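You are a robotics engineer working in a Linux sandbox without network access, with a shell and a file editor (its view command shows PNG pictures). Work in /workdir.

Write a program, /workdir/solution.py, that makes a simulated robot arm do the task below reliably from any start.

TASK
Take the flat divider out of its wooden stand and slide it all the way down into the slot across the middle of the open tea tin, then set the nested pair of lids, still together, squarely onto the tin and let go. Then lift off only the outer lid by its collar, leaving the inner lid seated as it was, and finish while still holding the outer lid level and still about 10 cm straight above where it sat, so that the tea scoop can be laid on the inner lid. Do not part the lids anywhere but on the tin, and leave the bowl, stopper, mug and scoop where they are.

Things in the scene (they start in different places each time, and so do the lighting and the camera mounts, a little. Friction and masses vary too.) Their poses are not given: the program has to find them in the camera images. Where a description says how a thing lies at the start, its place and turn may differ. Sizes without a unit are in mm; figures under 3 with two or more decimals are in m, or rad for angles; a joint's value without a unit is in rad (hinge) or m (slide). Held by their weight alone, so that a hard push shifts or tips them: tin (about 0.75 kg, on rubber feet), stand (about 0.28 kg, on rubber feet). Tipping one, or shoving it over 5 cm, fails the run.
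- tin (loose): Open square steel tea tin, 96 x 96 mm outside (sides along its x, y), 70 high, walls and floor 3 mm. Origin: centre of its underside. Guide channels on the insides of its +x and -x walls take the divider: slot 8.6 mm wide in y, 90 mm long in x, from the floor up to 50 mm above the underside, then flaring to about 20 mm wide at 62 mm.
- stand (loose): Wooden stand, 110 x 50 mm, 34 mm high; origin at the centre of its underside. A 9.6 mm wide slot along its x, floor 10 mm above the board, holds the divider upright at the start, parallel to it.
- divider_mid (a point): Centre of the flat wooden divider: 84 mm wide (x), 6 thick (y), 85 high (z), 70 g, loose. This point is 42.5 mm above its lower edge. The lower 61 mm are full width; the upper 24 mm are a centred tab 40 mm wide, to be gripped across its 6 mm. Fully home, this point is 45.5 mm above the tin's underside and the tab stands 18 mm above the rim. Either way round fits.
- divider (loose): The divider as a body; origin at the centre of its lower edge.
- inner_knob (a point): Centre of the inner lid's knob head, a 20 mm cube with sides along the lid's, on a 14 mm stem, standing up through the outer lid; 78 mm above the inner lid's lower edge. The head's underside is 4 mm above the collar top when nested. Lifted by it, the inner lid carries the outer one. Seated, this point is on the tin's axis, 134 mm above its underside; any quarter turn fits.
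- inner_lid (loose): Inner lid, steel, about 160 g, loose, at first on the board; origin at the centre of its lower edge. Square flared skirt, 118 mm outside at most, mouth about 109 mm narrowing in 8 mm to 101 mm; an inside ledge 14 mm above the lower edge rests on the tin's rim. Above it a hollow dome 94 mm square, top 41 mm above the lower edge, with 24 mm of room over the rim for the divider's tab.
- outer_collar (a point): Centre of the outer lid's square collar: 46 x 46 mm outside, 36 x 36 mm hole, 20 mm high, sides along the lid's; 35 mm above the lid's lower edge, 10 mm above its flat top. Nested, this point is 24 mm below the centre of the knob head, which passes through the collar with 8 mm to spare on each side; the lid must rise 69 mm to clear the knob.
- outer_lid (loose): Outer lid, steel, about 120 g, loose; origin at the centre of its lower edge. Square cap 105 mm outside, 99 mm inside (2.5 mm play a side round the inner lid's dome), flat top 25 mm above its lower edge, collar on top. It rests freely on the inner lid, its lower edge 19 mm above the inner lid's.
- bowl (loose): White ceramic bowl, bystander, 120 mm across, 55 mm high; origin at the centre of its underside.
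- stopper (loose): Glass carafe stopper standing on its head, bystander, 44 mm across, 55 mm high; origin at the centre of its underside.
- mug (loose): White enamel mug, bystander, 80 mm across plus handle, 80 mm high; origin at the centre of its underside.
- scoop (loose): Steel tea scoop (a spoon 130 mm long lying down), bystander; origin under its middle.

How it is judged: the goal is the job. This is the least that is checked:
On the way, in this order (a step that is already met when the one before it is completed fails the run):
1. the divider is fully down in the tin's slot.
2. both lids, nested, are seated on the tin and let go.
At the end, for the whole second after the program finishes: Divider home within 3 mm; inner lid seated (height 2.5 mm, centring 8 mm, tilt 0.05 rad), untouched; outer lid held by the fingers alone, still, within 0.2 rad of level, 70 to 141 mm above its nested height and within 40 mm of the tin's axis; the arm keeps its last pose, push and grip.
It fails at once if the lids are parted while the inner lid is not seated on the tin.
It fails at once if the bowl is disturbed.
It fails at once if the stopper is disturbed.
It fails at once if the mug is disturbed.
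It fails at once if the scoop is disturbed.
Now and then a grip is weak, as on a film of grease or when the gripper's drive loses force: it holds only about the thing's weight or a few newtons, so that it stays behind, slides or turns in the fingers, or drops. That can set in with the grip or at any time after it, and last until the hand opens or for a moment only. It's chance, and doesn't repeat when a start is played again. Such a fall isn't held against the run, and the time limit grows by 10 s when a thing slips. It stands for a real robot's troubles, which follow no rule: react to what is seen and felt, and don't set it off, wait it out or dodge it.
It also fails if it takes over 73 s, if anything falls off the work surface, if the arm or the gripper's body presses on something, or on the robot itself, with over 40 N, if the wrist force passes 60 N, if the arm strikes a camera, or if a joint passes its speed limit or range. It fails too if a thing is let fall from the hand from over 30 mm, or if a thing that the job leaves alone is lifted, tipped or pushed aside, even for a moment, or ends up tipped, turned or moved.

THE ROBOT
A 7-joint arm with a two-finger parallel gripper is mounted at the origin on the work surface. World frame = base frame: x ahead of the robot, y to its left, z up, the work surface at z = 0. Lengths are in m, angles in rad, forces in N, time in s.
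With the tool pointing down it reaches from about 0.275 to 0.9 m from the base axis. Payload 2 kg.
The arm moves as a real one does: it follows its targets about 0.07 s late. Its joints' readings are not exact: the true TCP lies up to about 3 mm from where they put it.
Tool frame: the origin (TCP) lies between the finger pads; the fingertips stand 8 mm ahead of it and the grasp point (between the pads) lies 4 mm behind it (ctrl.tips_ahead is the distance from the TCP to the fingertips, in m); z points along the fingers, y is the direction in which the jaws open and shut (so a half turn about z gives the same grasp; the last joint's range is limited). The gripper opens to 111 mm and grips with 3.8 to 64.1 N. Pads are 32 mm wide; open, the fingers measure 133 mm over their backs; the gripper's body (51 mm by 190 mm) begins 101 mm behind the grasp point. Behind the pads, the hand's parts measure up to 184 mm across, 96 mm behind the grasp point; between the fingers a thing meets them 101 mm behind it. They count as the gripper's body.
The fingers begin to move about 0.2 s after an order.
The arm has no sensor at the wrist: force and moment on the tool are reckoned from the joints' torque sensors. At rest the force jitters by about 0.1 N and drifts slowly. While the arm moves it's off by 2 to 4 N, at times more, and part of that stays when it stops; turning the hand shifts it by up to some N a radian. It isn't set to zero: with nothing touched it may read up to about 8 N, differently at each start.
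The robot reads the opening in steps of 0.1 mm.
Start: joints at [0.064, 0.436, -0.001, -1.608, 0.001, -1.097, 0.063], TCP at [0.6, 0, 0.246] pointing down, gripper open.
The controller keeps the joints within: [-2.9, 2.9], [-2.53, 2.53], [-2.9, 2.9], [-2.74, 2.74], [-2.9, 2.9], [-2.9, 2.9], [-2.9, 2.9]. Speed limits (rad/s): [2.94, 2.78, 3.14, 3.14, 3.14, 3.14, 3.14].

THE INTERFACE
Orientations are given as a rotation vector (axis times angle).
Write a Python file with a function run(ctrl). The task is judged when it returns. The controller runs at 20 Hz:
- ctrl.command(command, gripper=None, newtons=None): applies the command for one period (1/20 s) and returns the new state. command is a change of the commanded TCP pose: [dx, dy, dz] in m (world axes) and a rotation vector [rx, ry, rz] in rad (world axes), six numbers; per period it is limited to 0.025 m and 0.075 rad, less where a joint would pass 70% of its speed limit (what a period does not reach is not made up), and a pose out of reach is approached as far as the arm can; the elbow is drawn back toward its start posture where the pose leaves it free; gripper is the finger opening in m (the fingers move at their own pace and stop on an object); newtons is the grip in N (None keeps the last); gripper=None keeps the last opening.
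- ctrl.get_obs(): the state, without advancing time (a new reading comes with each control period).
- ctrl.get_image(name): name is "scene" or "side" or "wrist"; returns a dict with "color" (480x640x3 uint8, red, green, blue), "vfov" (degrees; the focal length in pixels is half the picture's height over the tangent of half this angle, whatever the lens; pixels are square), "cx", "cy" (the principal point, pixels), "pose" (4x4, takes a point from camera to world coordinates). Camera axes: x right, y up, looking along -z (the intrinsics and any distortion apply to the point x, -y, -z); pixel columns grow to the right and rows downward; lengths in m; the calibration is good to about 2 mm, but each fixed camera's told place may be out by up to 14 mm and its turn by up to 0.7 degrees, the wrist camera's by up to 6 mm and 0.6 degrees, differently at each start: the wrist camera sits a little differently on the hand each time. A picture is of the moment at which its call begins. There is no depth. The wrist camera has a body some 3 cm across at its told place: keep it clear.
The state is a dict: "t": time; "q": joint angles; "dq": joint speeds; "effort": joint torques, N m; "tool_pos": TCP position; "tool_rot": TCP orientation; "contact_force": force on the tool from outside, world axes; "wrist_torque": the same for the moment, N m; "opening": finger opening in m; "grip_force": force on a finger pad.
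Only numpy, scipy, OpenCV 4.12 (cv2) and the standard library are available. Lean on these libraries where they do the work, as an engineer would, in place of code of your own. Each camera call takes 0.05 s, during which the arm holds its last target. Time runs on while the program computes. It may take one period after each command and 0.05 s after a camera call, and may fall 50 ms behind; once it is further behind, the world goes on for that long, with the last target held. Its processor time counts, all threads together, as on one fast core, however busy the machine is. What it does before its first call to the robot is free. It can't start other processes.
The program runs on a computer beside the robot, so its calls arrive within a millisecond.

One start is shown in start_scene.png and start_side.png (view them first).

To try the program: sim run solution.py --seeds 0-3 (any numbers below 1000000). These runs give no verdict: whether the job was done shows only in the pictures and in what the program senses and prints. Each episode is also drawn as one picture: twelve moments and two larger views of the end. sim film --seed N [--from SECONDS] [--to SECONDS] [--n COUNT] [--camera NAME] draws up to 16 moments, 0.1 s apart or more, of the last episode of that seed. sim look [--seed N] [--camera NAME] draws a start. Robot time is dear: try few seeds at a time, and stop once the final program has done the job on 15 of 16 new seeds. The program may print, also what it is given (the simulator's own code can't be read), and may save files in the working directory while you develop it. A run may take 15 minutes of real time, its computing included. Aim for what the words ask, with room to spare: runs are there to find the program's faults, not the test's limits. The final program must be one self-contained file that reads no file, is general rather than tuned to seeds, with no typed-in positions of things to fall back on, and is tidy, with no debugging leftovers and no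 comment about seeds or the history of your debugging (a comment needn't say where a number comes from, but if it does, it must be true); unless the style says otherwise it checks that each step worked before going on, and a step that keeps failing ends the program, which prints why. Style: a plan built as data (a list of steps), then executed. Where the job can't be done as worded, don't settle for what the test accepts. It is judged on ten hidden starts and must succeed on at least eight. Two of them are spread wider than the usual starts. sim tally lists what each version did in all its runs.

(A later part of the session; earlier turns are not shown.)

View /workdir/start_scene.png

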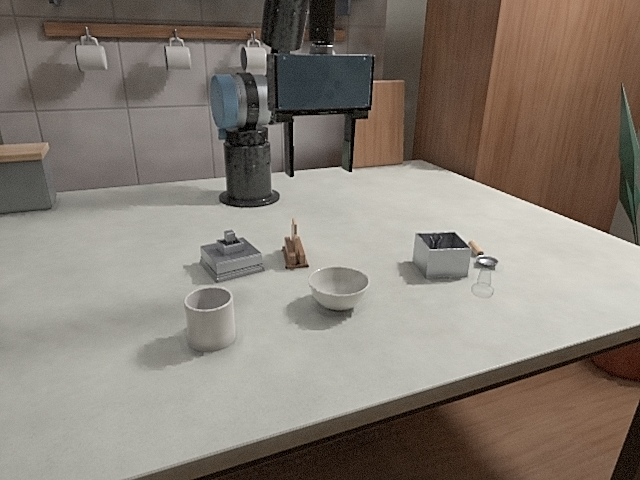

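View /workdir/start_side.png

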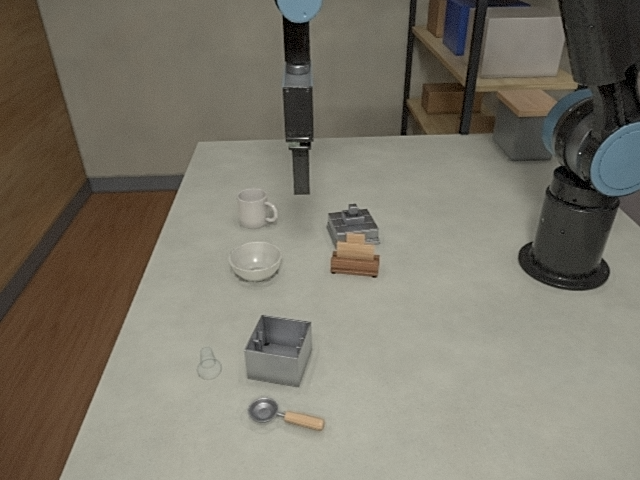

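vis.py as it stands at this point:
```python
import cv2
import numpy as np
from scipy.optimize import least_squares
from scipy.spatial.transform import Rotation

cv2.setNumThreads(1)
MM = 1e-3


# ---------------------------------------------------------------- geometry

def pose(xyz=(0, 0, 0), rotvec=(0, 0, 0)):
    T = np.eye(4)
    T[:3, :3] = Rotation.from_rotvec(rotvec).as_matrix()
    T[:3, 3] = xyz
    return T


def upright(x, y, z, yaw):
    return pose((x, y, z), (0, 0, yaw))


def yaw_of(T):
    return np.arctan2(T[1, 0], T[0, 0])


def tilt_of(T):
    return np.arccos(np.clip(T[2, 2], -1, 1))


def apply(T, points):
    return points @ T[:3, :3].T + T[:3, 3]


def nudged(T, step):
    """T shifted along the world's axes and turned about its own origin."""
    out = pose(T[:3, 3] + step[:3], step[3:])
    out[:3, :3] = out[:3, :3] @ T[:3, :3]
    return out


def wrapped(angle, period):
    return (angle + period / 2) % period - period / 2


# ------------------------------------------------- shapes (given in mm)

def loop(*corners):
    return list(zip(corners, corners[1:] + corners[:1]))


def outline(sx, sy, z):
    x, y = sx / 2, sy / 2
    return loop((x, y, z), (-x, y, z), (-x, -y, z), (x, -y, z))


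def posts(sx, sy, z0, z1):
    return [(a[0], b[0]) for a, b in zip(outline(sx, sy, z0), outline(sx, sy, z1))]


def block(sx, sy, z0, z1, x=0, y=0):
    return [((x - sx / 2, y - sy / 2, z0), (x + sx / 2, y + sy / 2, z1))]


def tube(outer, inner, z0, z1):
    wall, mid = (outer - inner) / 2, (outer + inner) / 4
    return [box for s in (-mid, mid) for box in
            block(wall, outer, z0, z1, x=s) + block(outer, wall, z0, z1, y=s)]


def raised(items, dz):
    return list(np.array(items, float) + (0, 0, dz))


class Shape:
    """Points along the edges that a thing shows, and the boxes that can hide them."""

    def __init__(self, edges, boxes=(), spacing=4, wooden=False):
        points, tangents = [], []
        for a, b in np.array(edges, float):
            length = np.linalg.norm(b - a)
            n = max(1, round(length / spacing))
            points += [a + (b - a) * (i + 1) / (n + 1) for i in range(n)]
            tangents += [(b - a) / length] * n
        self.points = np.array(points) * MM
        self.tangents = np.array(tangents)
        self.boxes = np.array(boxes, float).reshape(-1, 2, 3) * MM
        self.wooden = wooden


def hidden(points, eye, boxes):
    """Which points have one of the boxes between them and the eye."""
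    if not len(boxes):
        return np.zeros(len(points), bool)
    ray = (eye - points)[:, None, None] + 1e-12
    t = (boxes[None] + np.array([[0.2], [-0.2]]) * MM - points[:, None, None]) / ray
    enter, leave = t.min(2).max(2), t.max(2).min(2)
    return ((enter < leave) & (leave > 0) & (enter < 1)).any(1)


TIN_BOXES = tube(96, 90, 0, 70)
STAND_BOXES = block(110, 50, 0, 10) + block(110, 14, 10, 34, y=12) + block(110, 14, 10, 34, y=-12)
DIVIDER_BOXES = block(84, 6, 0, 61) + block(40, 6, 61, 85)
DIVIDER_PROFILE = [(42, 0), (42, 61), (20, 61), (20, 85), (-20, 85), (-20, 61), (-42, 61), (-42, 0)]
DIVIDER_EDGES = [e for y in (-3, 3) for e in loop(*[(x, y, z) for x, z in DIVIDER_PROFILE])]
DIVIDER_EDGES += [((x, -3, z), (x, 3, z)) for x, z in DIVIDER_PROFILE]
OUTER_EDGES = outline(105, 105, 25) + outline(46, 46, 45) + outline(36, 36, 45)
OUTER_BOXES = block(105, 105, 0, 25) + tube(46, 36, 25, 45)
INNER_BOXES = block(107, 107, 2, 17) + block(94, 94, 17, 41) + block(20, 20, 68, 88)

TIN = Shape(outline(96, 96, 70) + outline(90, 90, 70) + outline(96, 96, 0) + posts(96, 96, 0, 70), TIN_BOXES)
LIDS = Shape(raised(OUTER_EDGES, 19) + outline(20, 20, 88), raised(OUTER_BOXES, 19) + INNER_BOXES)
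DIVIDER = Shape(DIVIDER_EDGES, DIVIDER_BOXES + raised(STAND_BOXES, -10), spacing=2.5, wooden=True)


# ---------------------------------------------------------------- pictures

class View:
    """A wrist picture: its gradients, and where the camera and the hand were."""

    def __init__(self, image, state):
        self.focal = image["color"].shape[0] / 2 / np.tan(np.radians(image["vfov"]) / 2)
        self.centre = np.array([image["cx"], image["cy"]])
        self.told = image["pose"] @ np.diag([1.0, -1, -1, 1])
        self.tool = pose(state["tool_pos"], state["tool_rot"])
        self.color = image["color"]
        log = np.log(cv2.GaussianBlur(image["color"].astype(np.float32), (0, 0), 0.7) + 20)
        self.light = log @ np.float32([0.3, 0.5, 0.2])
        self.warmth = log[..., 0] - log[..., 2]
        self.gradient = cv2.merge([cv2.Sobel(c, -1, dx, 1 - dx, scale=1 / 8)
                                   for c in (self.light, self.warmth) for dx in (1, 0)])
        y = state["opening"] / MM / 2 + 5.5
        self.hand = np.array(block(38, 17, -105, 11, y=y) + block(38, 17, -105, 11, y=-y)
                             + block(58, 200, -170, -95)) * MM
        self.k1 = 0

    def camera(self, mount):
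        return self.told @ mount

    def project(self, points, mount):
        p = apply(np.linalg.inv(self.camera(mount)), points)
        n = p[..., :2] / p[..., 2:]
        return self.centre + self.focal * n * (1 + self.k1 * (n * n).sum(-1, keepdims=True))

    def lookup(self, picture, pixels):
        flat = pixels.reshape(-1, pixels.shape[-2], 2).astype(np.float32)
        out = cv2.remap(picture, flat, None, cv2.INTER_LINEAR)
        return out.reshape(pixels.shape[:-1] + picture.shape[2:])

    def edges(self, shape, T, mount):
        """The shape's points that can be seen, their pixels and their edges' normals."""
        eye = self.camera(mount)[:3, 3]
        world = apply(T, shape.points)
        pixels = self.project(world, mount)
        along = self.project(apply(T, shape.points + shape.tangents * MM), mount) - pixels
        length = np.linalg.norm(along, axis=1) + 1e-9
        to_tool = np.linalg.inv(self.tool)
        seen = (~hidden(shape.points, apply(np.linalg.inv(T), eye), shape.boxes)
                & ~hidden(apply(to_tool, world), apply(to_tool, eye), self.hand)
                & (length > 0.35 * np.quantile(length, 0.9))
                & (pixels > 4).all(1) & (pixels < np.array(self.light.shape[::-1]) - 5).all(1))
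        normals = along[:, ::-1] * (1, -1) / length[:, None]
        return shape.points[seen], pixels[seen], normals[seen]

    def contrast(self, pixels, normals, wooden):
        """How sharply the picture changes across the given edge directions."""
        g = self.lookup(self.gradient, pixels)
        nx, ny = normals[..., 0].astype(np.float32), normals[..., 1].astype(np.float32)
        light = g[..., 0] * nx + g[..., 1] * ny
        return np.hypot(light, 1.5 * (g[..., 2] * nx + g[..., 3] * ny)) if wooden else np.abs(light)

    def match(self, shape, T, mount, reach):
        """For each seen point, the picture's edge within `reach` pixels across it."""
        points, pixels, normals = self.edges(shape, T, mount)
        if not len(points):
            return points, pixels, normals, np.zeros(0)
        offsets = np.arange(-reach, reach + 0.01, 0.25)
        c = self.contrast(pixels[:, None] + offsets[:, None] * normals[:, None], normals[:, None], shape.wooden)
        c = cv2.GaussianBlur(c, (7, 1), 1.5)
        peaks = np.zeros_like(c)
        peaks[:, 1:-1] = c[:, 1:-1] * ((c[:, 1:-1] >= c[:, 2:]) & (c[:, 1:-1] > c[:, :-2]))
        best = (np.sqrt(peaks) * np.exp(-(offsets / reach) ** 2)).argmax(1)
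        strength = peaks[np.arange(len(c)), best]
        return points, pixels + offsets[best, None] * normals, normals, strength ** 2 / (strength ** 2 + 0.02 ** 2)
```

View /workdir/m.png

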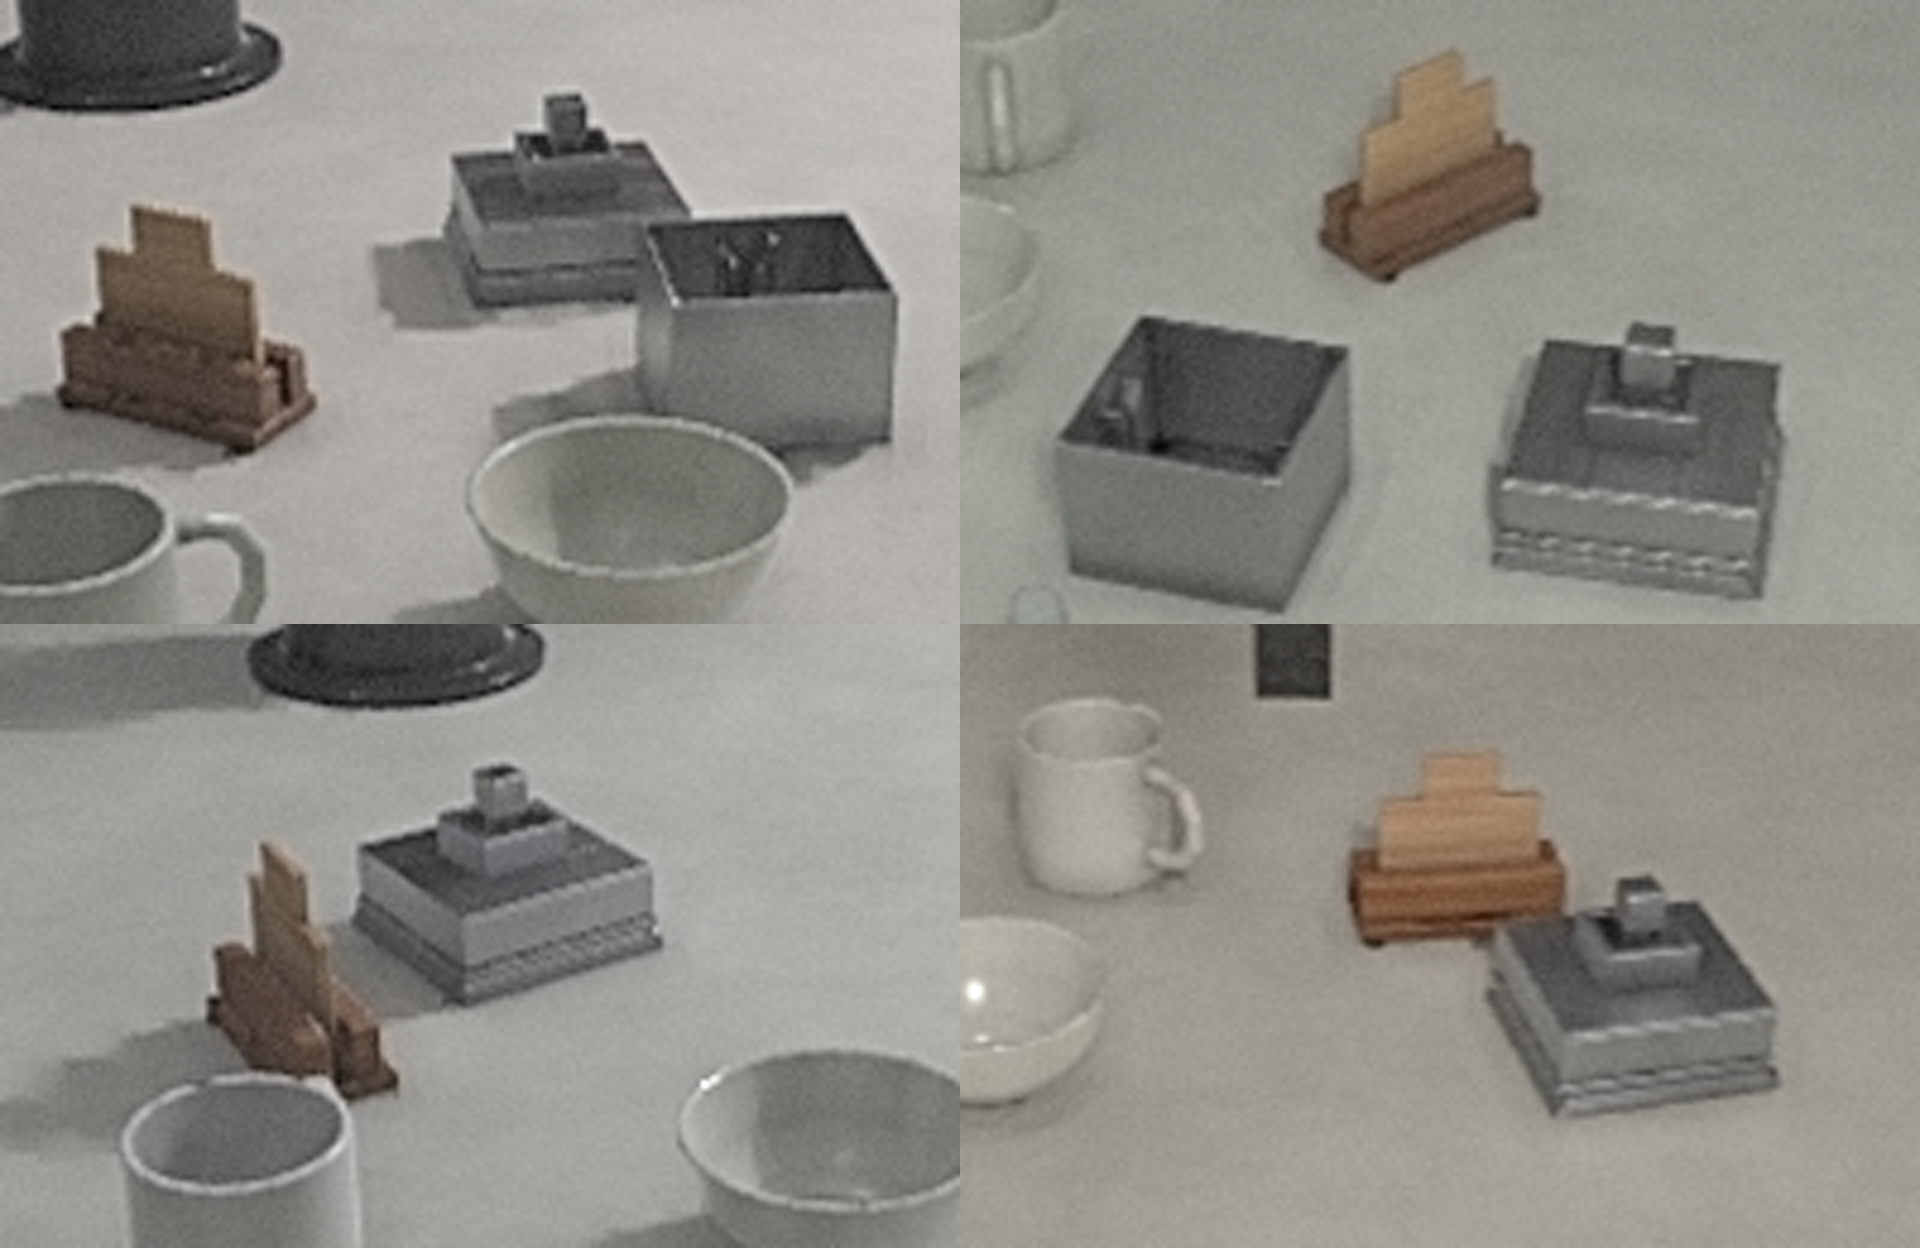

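```bash
cd /workdir; cat > probe.py <<'E'
import numpy as np, pickle, hashlib
def run(ctrl):
    out=[]
    def snap(n):
        o=ctrl.get_obs(); im=ctrl.get_image(n); im['obs']=o; im['name']=n; out.append(im)
    d=np.array([-0.17,0,0.194]);N=22
    s=np.linspace(0,1,N+1);s=s**3*(10-15*s+6*s*s)
    for k in np.diff(s): o=ctrl.command([*(d*k),0,0,0])
    for i in range(4): o=ctrl.command([0]*6); 
    for n in ('wrist','scene','side'): snap(n)
    name='data/sv_%s.pkl'%hashlib.md5(out[1]['pose'].tobytes()).hexdigest()[:4]; print(name)
    pickle.dump(out,open(name,'wb'))
E
sim run probe.py --seeds 0-11 | grep -E "pkl|ran"; python3 -c "
import pickle,cv2,numpy as np,glob,os
fs=sorted(glob.glob('data/sv_*'))
print(fs)
ims=[pickle.load(open(f,'rb'))[0]['color'][:350,:,::-1] for f in fs]
cv2.imwrite('m.png',np.vstack([np.hstack(ims[i:i+3]) for i in (0,3,6,9)]))
"
```

View /workdir/m.png

```text
seed 0: ran (2.75 s)
    data/sv_07f8.pkl
seed 1: ran (2.75 s)
    data/sv_2b42.pkl
seed 2: ran (2.75 s)
    data/sv_4e2b.pkl
seed 3: ran (2.75 s)
    data/sv_7081.pkl
seed 4: ran (2.75 s)
    data/sv_909f.pkl
seed 5: ran (2.75 s)
    data/sv_4fbf.pkl
seed 6: ran (2.75 s)
    data/sv_0b35.pkl
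seed 7: ran (2.75 s)
    data/sv_2287.pkl
seed 8: ran (2.75 s)
    data/sv_25b6.pkl
seed 9: ran (2.75 s)
    data/sv_958c.pkl
seed 10: ran (2.75 s)
    data/sv_d7f3.pkl
seed 11: ran (2.75 s)
    data/sv_24da.pkl
['data/sv_07f8.pkl', 'data/sv_0b35.pkl', 'data/sv_2287.pkl', 'data/sv_24da.pkl', 'data/sv_25b6.pkl', 'data/sv_2b42.pkl', 'data/sv_4e2b.pkl', 'data/sv_4fbf.pkl', 'data/sv_7081.pkl', 'data/sv_909f.pkl', 'data/sv_958c.pkl', 'data/sv_d7f3.pkl']
```

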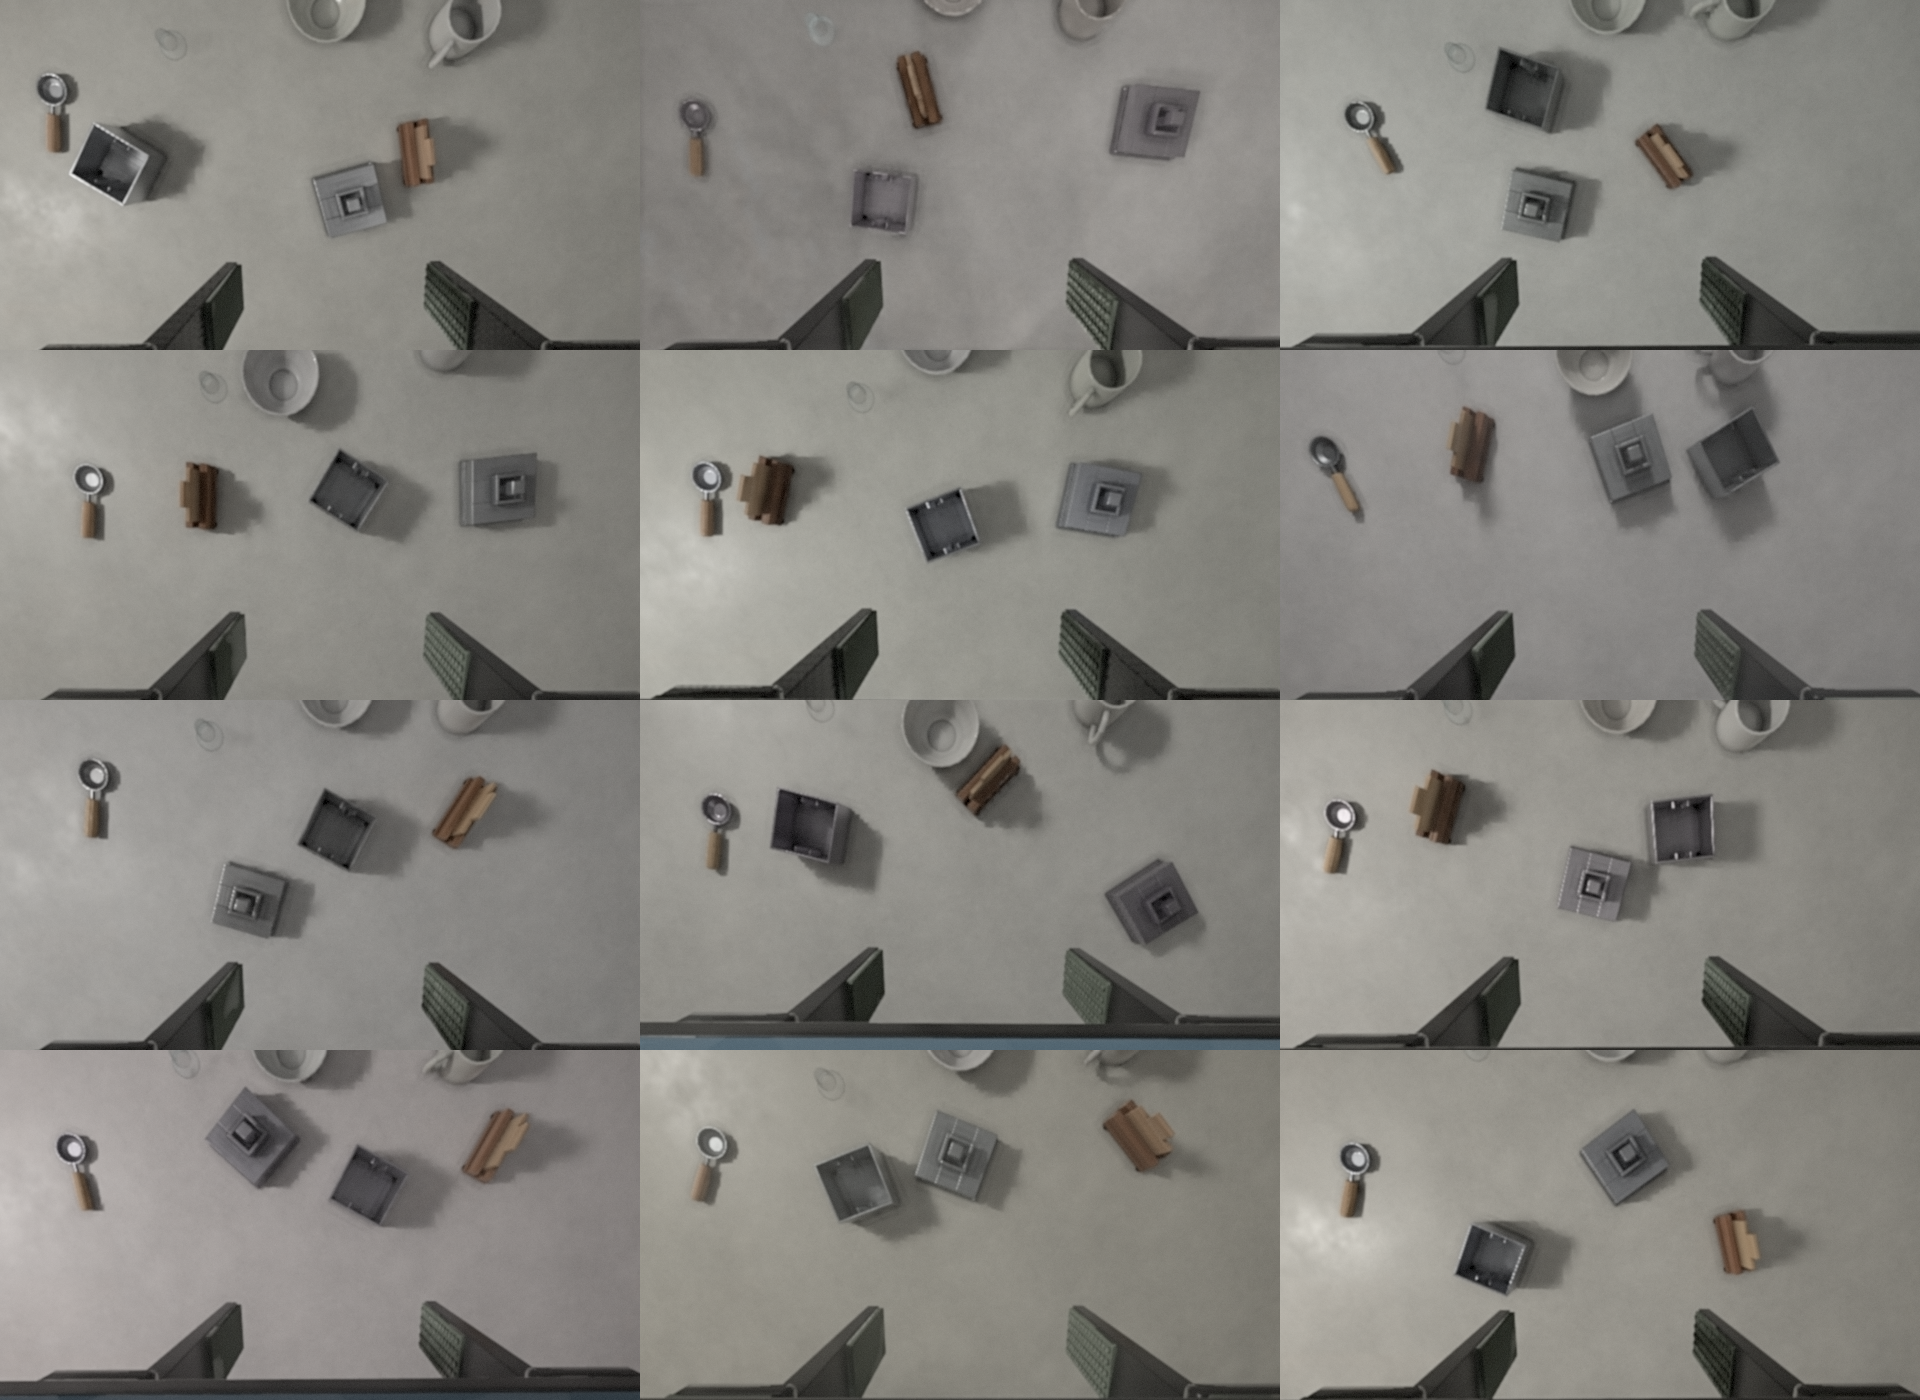

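```bash
cd /workdir; cat > vis.py <<'E'
import itertools
from collections import namedtuple
from dataclasses import dataclass
from functools import cached_property

import cv2
import numpy as np
from scipy.spatial.transform import Rotation

cv2.setNumThreads(1)
MM = 1e-3
QUARTER = np.pi / 2


# ---------------------------------------------------------------- geometry

def pose(xyz=(0, 0, 0), rotvec=(0, 0, 0)):
    T = np.eye(4)
    T[:3, :3] = cv2.Rodrigues(np.array(rotvec, float))[0]
    T[:3, 3] = xyz
    return T


def shift(x=0.0, y=0.0, z=0.0, yaw=0.0):
    return pose((x, y, z), (0, 0, yaw))


def rotvec_of(T):
    return Rotation.from_matrix(T[:3, :3]).as_rotvec()


def yaw_of(T):
    return np.arctan2(T[1, 0], T[0, 0])


def tilt_of(T):
    return np.arccos(np.clip(T[2, 2], -1, 1))


def apply(T, points):
    return points @ T[:3, :3].T + T[:3, 3]


def wrapped(angle, period):
    return (angle + period / 2) % period - period / 2


inv = np.linalg.inv


# ---------------------------------------------------- shapes (given in mm)

def loop(*corners):
    return list(zip(corners, corners[1:] + corners[:1]))


def outline(sx, sy, z):
    x, y = sx / 2, sy / 2
    return loop((x, y, z), (-x, y, z), (-x, -y, z), (x, -y, z))


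def frame(sx, sy, z0, z1):
    low, high = outline(sx, sy, z0), outline(sx, sy, z1)
    return low + high + [(a[0], b[0]) for a, b in zip(low, high)]


def block(sx, sy, z0, z1, x=0, y=0):
    return [((x - sx / 2, y - sy / 2, z0), (x + sx / 2, y + sy / 2, z1))]


def tube(outer, inner, z0, z1):
    wall, mid = (outer - inner) / 2, (outer + inner) / 4
    return [box for s in (-mid, mid) for box in
            block(wall, outer, z0, z1, x=s) + block(outer, wall, z0, z1, y=s)]


def raised(items, dz):
    return list(np.array(items, float) + (0, 0, dz))


class Shape:
    """Points along the edges that a thing shows, and the boxes that can hide them."""

    def __init__(self, edges, boxes=(), spacing=5, wooden=False):
        points, tangents = [], []
        for a, b in np.array(edges, float):
            length = np.linalg.norm(b - a)
            n = max(2, round(length / spacing))
            points += [a + (b - a) * (i + 1) / (n + 1) for i in range(n)]
            tangents += [(b - a) / length] * n
        self.points = np.array(points) * MM
        self.tangents = np.array(tangents)
        self.boxes = np.array(boxes, float).reshape(-1, 2, 3) * MM
        self.wooden = wooden


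def hidden(points, eye, boxes):
    """Which of the points have one of the boxes between them and the eye."""
    ray = (eye - points)[:, None] + 1e-12
    a = (boxes[:, 0] + 0.2 * MM - points[:, None]) / ray
    b = (boxes[:, 1] - 0.2 * MM - points[:, None]) / ray
    enter, leave = np.minimum(a, b).max(2), np.maximum(a, b).min(2)
    return ((enter < leave) & (leave > 0) & (enter < 1)).any(1)


PROFILE = [(42, 0), (42, 61), (20, 61), (20, 85), (-20, 85), (-20, 61), (-42, 61), (-42, 0)]
DIVIDER_EDGES = [e for y in (-3, 3) for e in loop(*[(x, y, z) for x, z in PROFILE])]
DIVIDER_EDGES += [((x, -3, z), (x, 3, z)) for x, z in PROFILE]
DIVIDER_BOXES = block(84, 6, 0, 61) + block(40, 6, 61, 85)
STAND_BOXES = block(110, 50, 2, 10) + block(110, 15, 10, 34, y=12.3) + block(110, 15, 10, 34, y=-12.3)
TIN_BOXES = tube(96, 90, 0, 70) + block(96, 96, 0, 3)
OUTER_EDGES = frame(105, 105, 0, 25) + frame(46, 46, 25, 45) + outline(36, 36, 45)
OUTER_BOXES = block(105, 105, 0, 25) + tube(46, 36, 25, 45)
INNER_EDGES = outline(117, 117, 1) + frame(20, 20, 68, 88)
INNER_BOXES = block(108, 108, 0, 17) + block(94, 94, 17, 41) + block(20, 20, 68, 88)

TIN = Shape(frame(96, 96, 0, 70) + outline(90, 90, 70), TIN_BOXES)
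LIDS = Shape(INNER_EDGES + raised(OUTER_EDGES, 19), INNER_BOXES + raised(OUTER_BOXES, 19))
STAND = Shape(raised(DIVIDER_EDGES, 10) + outline(110, 50, 6) + outline(110, 40, 34),
              raised(DIVIDER_BOXES, 10) + STAND_BOXES, wooden=True)
DIVIDER = Shape(DIVIDER_EDGES, DIVIDER_BOXES, 3, wooden=True)
DIVIDER_IN_STAND = Shape(DIVIDER_EDGES, DIVIDER_BOXES + raised(STAND_BOXES, -10), 3, wooden=True)


# ---------------------------------------------------------------- pictures

class View:
    """One picture, with where its camera and the hand were."""

    def __init__(self, name, image, state, corrections):
        self.name, self.corrections = name, corrections
        self.color = image["color"]
        self.focal = self.color.shape[0] / 2 / np.tan(np.radians(image["vfov"]) / 2)
        self.centre = np.array([image["cx"], image["cy"]])
        self.told = image["pose"] @ np.diag([1.0, -1, -1, 1])
        self.tool = pose(state["tool_pos"], state["tool_rot"])
        y = state["opening"] / MM / 2 + 6.5
        self.hand = np.array(block(38, 15, -105, 11, y=y) + block(38, 15, -105, 11, y=-y)
                             + block(58, 200, -200, -95)) * MM

    @cached_property
    def tones(self):
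        """Log brightness and log red-to-blue ratio: differences in them outlast the lighting."""
        log = cv2.log(cv2.GaussianBlur(self.color.astype(np.float32) + 20, (0, 0), 0.7))
        return cv2.transform(log, np.float32([[0.3, 0.5, 0.2], [1.5, 0, -1.5]]))

    @cached_property
    def sharp(self):
        return cv2.merge([cv2.Sobel(self.tones, -1, dx, 1 - dx, scale=1 / 8) for dx in (1, 0)])

    @cached_property
    def blurred(self):
        return 2 * cv2.GaussianBlur(self.sharp, (0, 0), 2.0)

    @property
    def camera(self):
        return self.told @ self.corrections[self.name]

    def pixels(self, in_camera):
        return in_camera[..., :2] / in_camera[..., 2:] * np.float32(self.focal) + np.float32(self.centre)

    def project(self, points):
        return self.pixels(apply(inv(self.camera), points))

    @staticmethod
    def lookup(picture, pixels):
        return cv2.remap(picture, pixels.astype(np.float32), None, cv2.INTER_LINEAR)

    def behind_hand(self, points):
        to_tool = inv(self.tool)
        return hidden(apply(to_tool, points), apply(to_tool, self.camera[:3, 3]), self.hand)

    def edges(self, shape, T, past_hand=False):
        """The shape's points that can be seen, and their edges' normals in the picture."""
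        world = apply(T, shape.points)
        pixels = self.project(world)
        along = self.project(apply(T, shape.points + shape.tangents * MM)) - pixels
        length = np.linalg.norm(along, axis=1) + 1e-9
        seen = ~hidden(shape.points, apply(inv(T), self.camera[:3, 3]), shape.boxes)
        seen &= length > 0.3 * np.quantile(length, 0.9)
        if not past_hand:
            seen &= ~self.behind_hand(world) & (pixels > 3).all(1) & (pixels < (636, 476)).all(1)
        return shape.points[seen], (along[:, ::-1] * (1, -1) / length[:, None])[seen].astype(np.float32)

    def contrast(self, pixels, normals, wooden, coarse=False):
        """How sharply the picture changes at the pixels, across and along their edges."""
        g = self.lookup(self.blurred if coarse else self.sharp, pixels)
        nx, ny = normals[..., 0], normals[..., 1]
        across, along = np.abs(g[..., 0] * nx + g[..., 2] * ny), np.abs(g[..., 0] * ny - g[..., 2] * nx)
        if wooden:
            across += np.abs(g[..., 1] * nx + g[..., 3] * ny)
            along += np.abs(g[..., 1] * ny - g[..., 3] * nx)
        return across, along

    def support(self, pixels, normals, wooden, coarse=False):
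        """From 0 to 1: how much each pixel looks like an edge with the given normal."""
        across, along = self.contrast(pixels, normals, wooden, coarse)
        return np.maximum(across - along, 0) / (across + np.float32(0.06 if wooden else 0.025))

    def match(self, shape, T, reach):
        """For each seen point: how many pixels off the picture's edge lies, and its weight."""
        points, normals = self.edges(shape, T, past_hand=shape is FINGERS)
        if not len(points):
            return points, normals, np.zeros(0), np.zeros(0)
        offsets = np.arange(-reach, reach + 0.01, 0.25)
        pixels = self.project(apply(T, points))[:, None] + offsets[:, None] * normals[:, None]
        c = cv2.GaussianBlur(self.contrast(pixels, normals[:, None], shape.wooden)[0], (7, 1), 1.5)
        peaks = np.zeros_like(c)
        peaks[:, 1:-1] = c[:, 1:-1] * ((c[:, 1:-1] >= c[:, 2:]) & (c[:, 1:-1] > c[:, :-2]))
        best = (np.sqrt(peaks) * np.exp(-(offsets / reach) ** 2)).argmax(1)
        strength = peaks[np.arange(len(c)), best] ** 2
        return points, normals, offsets[best], strength / (strength + 0.03 ** 2)


def scores(views, shape, T, shifts=np.zeros((1, 3)), coarse=False):
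    """Mean edge support for the shape at T, moved by each of the world-frame shifts."""
    total, count = np.zeros(len(shifts)), 0
    for view in views:
        points, normals = view.edges(shape, T)
        thin = slice(None, None, 2 if len(shifts) > 100 else 1)
        points, normals = points[thin], normals[thin]
        if len(points):
            to_camera = inv(view.camera)
            moved = np.float32(apply(to_camera @ T, points)) + np.float32(shifts @ to_camera[:3, :3].T)[:, None]
            total += view.support(view.pixels(moved), normals, shape.wooden, coarse).sum(1)
            count += len(points)
    return total / max(count, 30)


def span(reach, step):
    n = round(reach / step)
    return np.arange(-n, n + 1) * step


def search(views, shape, T, shifts, turns, pivot=(0, 0, 0), coarse=False):
    """The best pose on a grid round T. Shifts and turns are each three lists along T's axes."""
    moves = np.array(list(itertools.product(*shifts)), float) @ T[:3, :3].T
    best = -1, T
    for turn in itertools.product(*turns):
        turned = T @ pose(pivot, turn) @ pose(np.negative(pivot))
        s = scores(views, shape, turned, moves, coarse)
        if s.max() > best[0]:
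            best = s.max(), pose(moves[s.argmax()]) @ turned
    return best


@dataclass
class Thing:
    """A shape, its pose, the pictures it is in, and how far the pose may be out along its axes."""
    shape: Shape
    pose: np.ndarray
    views: list
    doubt: tuple


def adjust(things, camera_doubt=None, reaches=(3, 2.5, 2, 2, 1.5, 1.5)):
    """Pull the things' poses, and the corrections of the cameras named, onto the pictures' edges."""
    cameras = list(camera_doubt or {})
    doubt = np.array([t.doubt for t in things] + [camera_doubt[c] for c in cameras], float) + 1e-7
    corrections = things[0].views[0].corrections
    total = np.zeros(doubt.shape)
    total[len(things):] = np.reshape([[*corrections[c][:3, 3], *rotvec_of(corrections[c])] for c in cameras], (-1, 6))
    for reach in reaches:
        rows, errors = [], []
        for i, thing in enumerate(things):
            for view in thing.views:
                points, normals, error, weight = view.match(thing.shape, thing.pose, reach)
                to_camera = inv(view.camera) @ thing.pose
                p = apply(to_camera, points)
                g = np.c_[normals, -(normals * p[:, :2]).sum(1) / p[:, 2]] * view.focal / p[:, 2:]
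                J = np.zeros((len(p), *doubt.shape))
                J[:, i] = np.c_[g @ to_camera[:3, :3], np.cross(points, g @ to_camera[:3, :3])]
                if view.name in cameras:
                    J[:, len(things) + cameras.index(view.name)] = -np.c_[g, np.cross(p, g)]
                weight = np.sqrt(weight / (1 + (2.5 * error / reach) ** 2))
                rows.append((J * doubt).reshape(len(p), doubt.size) * weight[:, None])
                errors.append(error * weight)
        A, b = np.vstack(rows), np.concatenate(errors)
        step = np.linalg.solve(A.T @ A + np.eye(doubt.size), A.T @ b - (total / doubt).ravel())
        step = step.reshape(doubt.shape) * doubt
        total += step
        for thing, s in zip(things, step):
            thing.pose = thing.pose @ pose(s[:3], s[3:])
        for name, s in zip(cameras, total[len(things):]):
            corrections[name] = pose(s[:3], s[3:])


def fit(views, shape, T, doubt):
    thing = Thing(shape, T, views, doubt)
    adjust([thing])
    return thing.pose


ON_TABLE = (5 * MM, 5 * MM, 1 * MM, 0, 0, 0.1)
STILL = ([0], [0], [0])


def candidates(view, shape, period, count):
    """The likeliest places for a shape on the table, as (score, pose), best first."""
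    grid = np.mgrid[0.28:0.76:0.007, -0.45:0.45:0.007, 0:1].reshape(3, -1).T
    busy = cv2.dilate(np.abs(view.blurred[::4, ::4]).max(2), np.ones((9, 9)))
    middle = grid + (0, 0, 0.04)
    grid = grid[(view.lookup(busy, view.project(middle)[None] / 4)[0] > 0.025) & ~view.behind_hand(middle)]
    to_camera = inv(view.camera)
    yaws = np.arange(0, period, np.radians(10))
    table = np.zeros((len(yaws), len(grid)))
    for y in np.arange(-0.4, 0.41, 0.1):
        band = np.flatnonzero(np.abs(grid[:, 1] - y) <= 0.05)
        for k, yaw in enumerate(yaws if len(band) else ()):
            T = shift(view.camera[0, 3], y, 0, yaw)
            points, normals = view.edges(shape, T, past_hand=True)
            some = np.linspace(0, len(points) - 1, 60).astype(int)
            moved = (np.float32(apply(to_camera @ T, points[some]))
                     + np.float32((grid[band] - T[:3, 3]) @ to_camera[:3, :3].T)[:, None])
            table[k, band] = view.support(view.pixels(moved), normals[some], shape.wooden, True).mean(1)
    found, best = [], table.max(0)
    for _ in range(count if len(grid) else 0):
        i = best.argmax()
        best[np.linalg.norm(grid - grid[i], axis=1) < 0.04] = 0
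        near = span(0.012, 0.002)
        _, T = search([view], shape, shift(*grid[i], yaws[table[:, i].argmax()]),
                      (near, near, [0]), ([0], [0], span(0.15, 0.05)))
        T = fit([view], shape, T, ON_TABLE)
        found.append((scores([view], shape, T)[0], T))
    return sorted(found, key=lambda f: -f[0])

FINGERS=None
E
cat > dev.py <<'E'
import numpy as np, cv2
def tile(view,items,size=180,out=480,V=None):
    sh,T=items[0]
    from vis import apply
    c=view.project(apply(T,np.array([0,0,.04]))).astype(int); x0,y0=int(np.clip(c[0]-size//2,0,640-size)),int(np.clip(c[1]-size//2,0,480-size)); k=out/size
    im=cv2.resize(view.color[y0:y0+size,x0:x0+size,::-1],(out,out),interpolation=cv2.INTER_CUBIC)
    for sh,T in items:
        for p in view.project(apply(T,view.edges(sh,T)[0])): cv2.circle(im,tuple(np.round(((p-(x0,y0)+.5)*k-.5)*4).astype(int).tolist()),3,(0,255,0),-1,cv2.LINE_AA,2)
    return im
def sheet(tiles,n,name='m.png'):
    tiles=tiles+[tiles[0]*0]*(-len(tiles)%n)
    cv2.imwrite(name,np.vstack([np.hstack(tiles[i:i+n]) for i in range(0,len(tiles),n)]))
E
cat > t3.py <<'E'
from vis import *
from dev import *
import pickle,glob,time
tiles=[]
for f in sorted(glob.glob('data/sv_*')):
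    d=pickle.load(open(f,'rb')); C={n:np.eye(4) for n in ('wrist','scene','side')}
    V=[View(x['name'],x,x['obs'],C) for x in d]
    print(f)
    for nm,sh,per in (('tin',TIN,QUARTER),('lids',LIDS,QUARTER),('stand',STAND,np.pi)):
        t=time.process_time(); c=candidates(V[0],sh,per,4)
        print('  ',nm,'%.2fs'%(time.process_time()-t),'  '.join('%.2f(%.0f %.0f %.0f)'%(s,T[0,3]*1e3,T[1,3]*1e3,np.degrees(yaw_of(T))) for s,T in c))
        tiles.append(tile(V[0],[(sh,c[0][1])],110,320))
sheet(tiles,6)
E
python3 t3.py
```

View /workdir/m.png

```text
data/sv_07f8.pkl
   tin 0.26s 0.62(500 346 59)  0.39(448 -36 15)  0.34(522 -200 10)  0.28(499 318 64)
   lids 0.31s 0.62(435 -48 16)  0.38(444 -83 15)  0.28(501 358 58)  0.27(508 283 62)
   stand 0.38s 0.48(519 -166 10)  0.32(467 -39 105)  0.28(509 -124 10)  0.05(272 142 -0)
data/sv_0b35.pkl
   tin 0.20s 0.44(439 135 82)  0.38(559 -317 85)  0.26(610 46 14)  0.26(607 95 14)
   lids 0.25s 0.48(570 -328 84)  0.32(440 137 82)  0.29(606 100 15)  0.23(619 45 11)
   stand 0.34s 0.55(620 77 14)  0.32(607 49 15)  0.30(646 84 15)  0.24(553 -289 176)
data/sv_2287.pkl
   tin 0.24s 0.65(613 125 73)  0.40(435 106 77)  0.38(438 61 75)  0.28(529 -118 40)
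   lids 0.28s 0.63(427 119 77)  0.38(625 130 71)  0.35(418 80 77)  0.23(463 63 75)
   stand 0.40s 0.52(513 -110 38)  0.30(473 104 77)  0.26(422 37 167)  0.25(624 166 166)
data/sv_24da.pkl
   tin 0.25s 0.68(536 -40 58)  0.34(527 -322 2)  0.34(544 -288 4)  0.32(517 156 85)
   lids 0.32s 0.50(541 -303 5)  0.38(538 -53 58)  0.30(524 185 79)  0.29(531 233 83)
   stand 0.43s 0.47(531 218 177)  0.25(543 -294 6)  0.23(569 -6 154)  0.22(569 -65 72)
data/sv_25b6.pkl
   tin 0.24s 0.68(483 30 20)  0.44(505 -57 19)  0.34(515 -224 81)  0.31(534 343 -1)
   lids 0.31s 0.50(523 -235 80)  0.35(478 27 20)  0.29(485 2 12)  0.28(540 357 80)
   stand 0.40s 0.41(540 341 160)  0.28(469 61 18)  0.20(440 13 96)  0.02(286 156 -3)
data/sv_2b42.pkl
   tin 0.22s 0.62(595 -211 32)  0.37(577 -42 20)  0.35(535 -57 20)  0.31(677 -2 20)
   lids 0.29s 0.64(591 -47 20)  0.34(557 -59 19)  0.32(592 -221 33)  0.25(698 4 13)
   stand 0.37s 0.38(614 226 164)  0.33(582 -15 20)  0.26(577 221 164)  0.19(561 -138 20)
data/sv_4e2b.pkl
   tin 0.25s 0.70(553 -21 63)  0.38(442 120 73)  0.37(430 71 77)  0.29(527 -104 80)
   lids 0.30s 0.60(435 134 73)  0.38(556 -31 62)  0.34(425 80 80)  0.25(573 -274 60)
   stand 0.38s 0.41(586 -242 148)  0.35(465 120 73)  0.26(575 -1 153)  0.23(577 -41 61)
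data/sv_4fbf.pkl
   tin 0.26s 0.69(559 253 75)  0.48(434 -329 35)  0.39(663 -4 51)  0.30(610 -61 44)
   lids 0.33s 0.53(432 -343 34)  0.37(652 -19 45)  0.31(556 265 79)  0.26(629 -46 42)
   stand 0.44s 0.49(637 -41 135)  0.30(616 -21 135)  0.29(661 -19 131)  0.19(614 -66 131)
data/sv_7081.pkl
   tin 0.26s 0.62(555 -125 7)  0.36(468 15 77)  0.36(550 -205 -2)  0.28(586 222 77)
   lids 0.29s 0.53(465 18 77)  0.33(553 -136 8)  0.33(461 -19 83)  0.23(548 -181 -4)
   stand 0.38s 0.42(594 283 161)  0.26(556 -165 11)  0.26(586 -123 94)  0.25(551 -112 6)
data/sv_909f.pkl
   tin 0.24s 0.62(544 -71 63)  0.40(610 118 48)  0.32(637 93 47)  0.29(609 61 47)
   lids 0.28s 0.58(622 120 47)  0.38(549 -83 62)  0.25(621 71 43)  0.25(659 106 41)
   stand 0.40s 0.40(611 -294 155)  0.33(599 95 139)  0.26(567 -56 151)  0.26(595 49 138)
data/sv_958c.pkl
   tin 0.23s 0.58(545 171 19)  0.38(584 12 69)  0.32(567 -35 70)  0.22(513 101 18)
   lids 0.31s 0.57(595 13 70)  0.33(583 -20 69)  0.28(546 180 15)  0.23(552 -91 69)
   stand 0.40s 0.41(628 -294 43)  0.27(612 52 160)  0.24(579 189 111)  0.23(566 -61 160)
data/sv_d7f3.pkl
   tin 0.23s 0.62(425 188 68)  0.40(582 -30 35)  0.32(586 -77 35)  0.32(422 101 85)
   lids 0.29s 0.67(591 -35 35)  0.33(425 200 65)  0.27(461 -272 16)  0.26(425 121 69)
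   stand 0.37s 0.43(450 -243 14)  0.32(545 -65 125)  0.27(390 208 68)  0.26(438 226 157)
```

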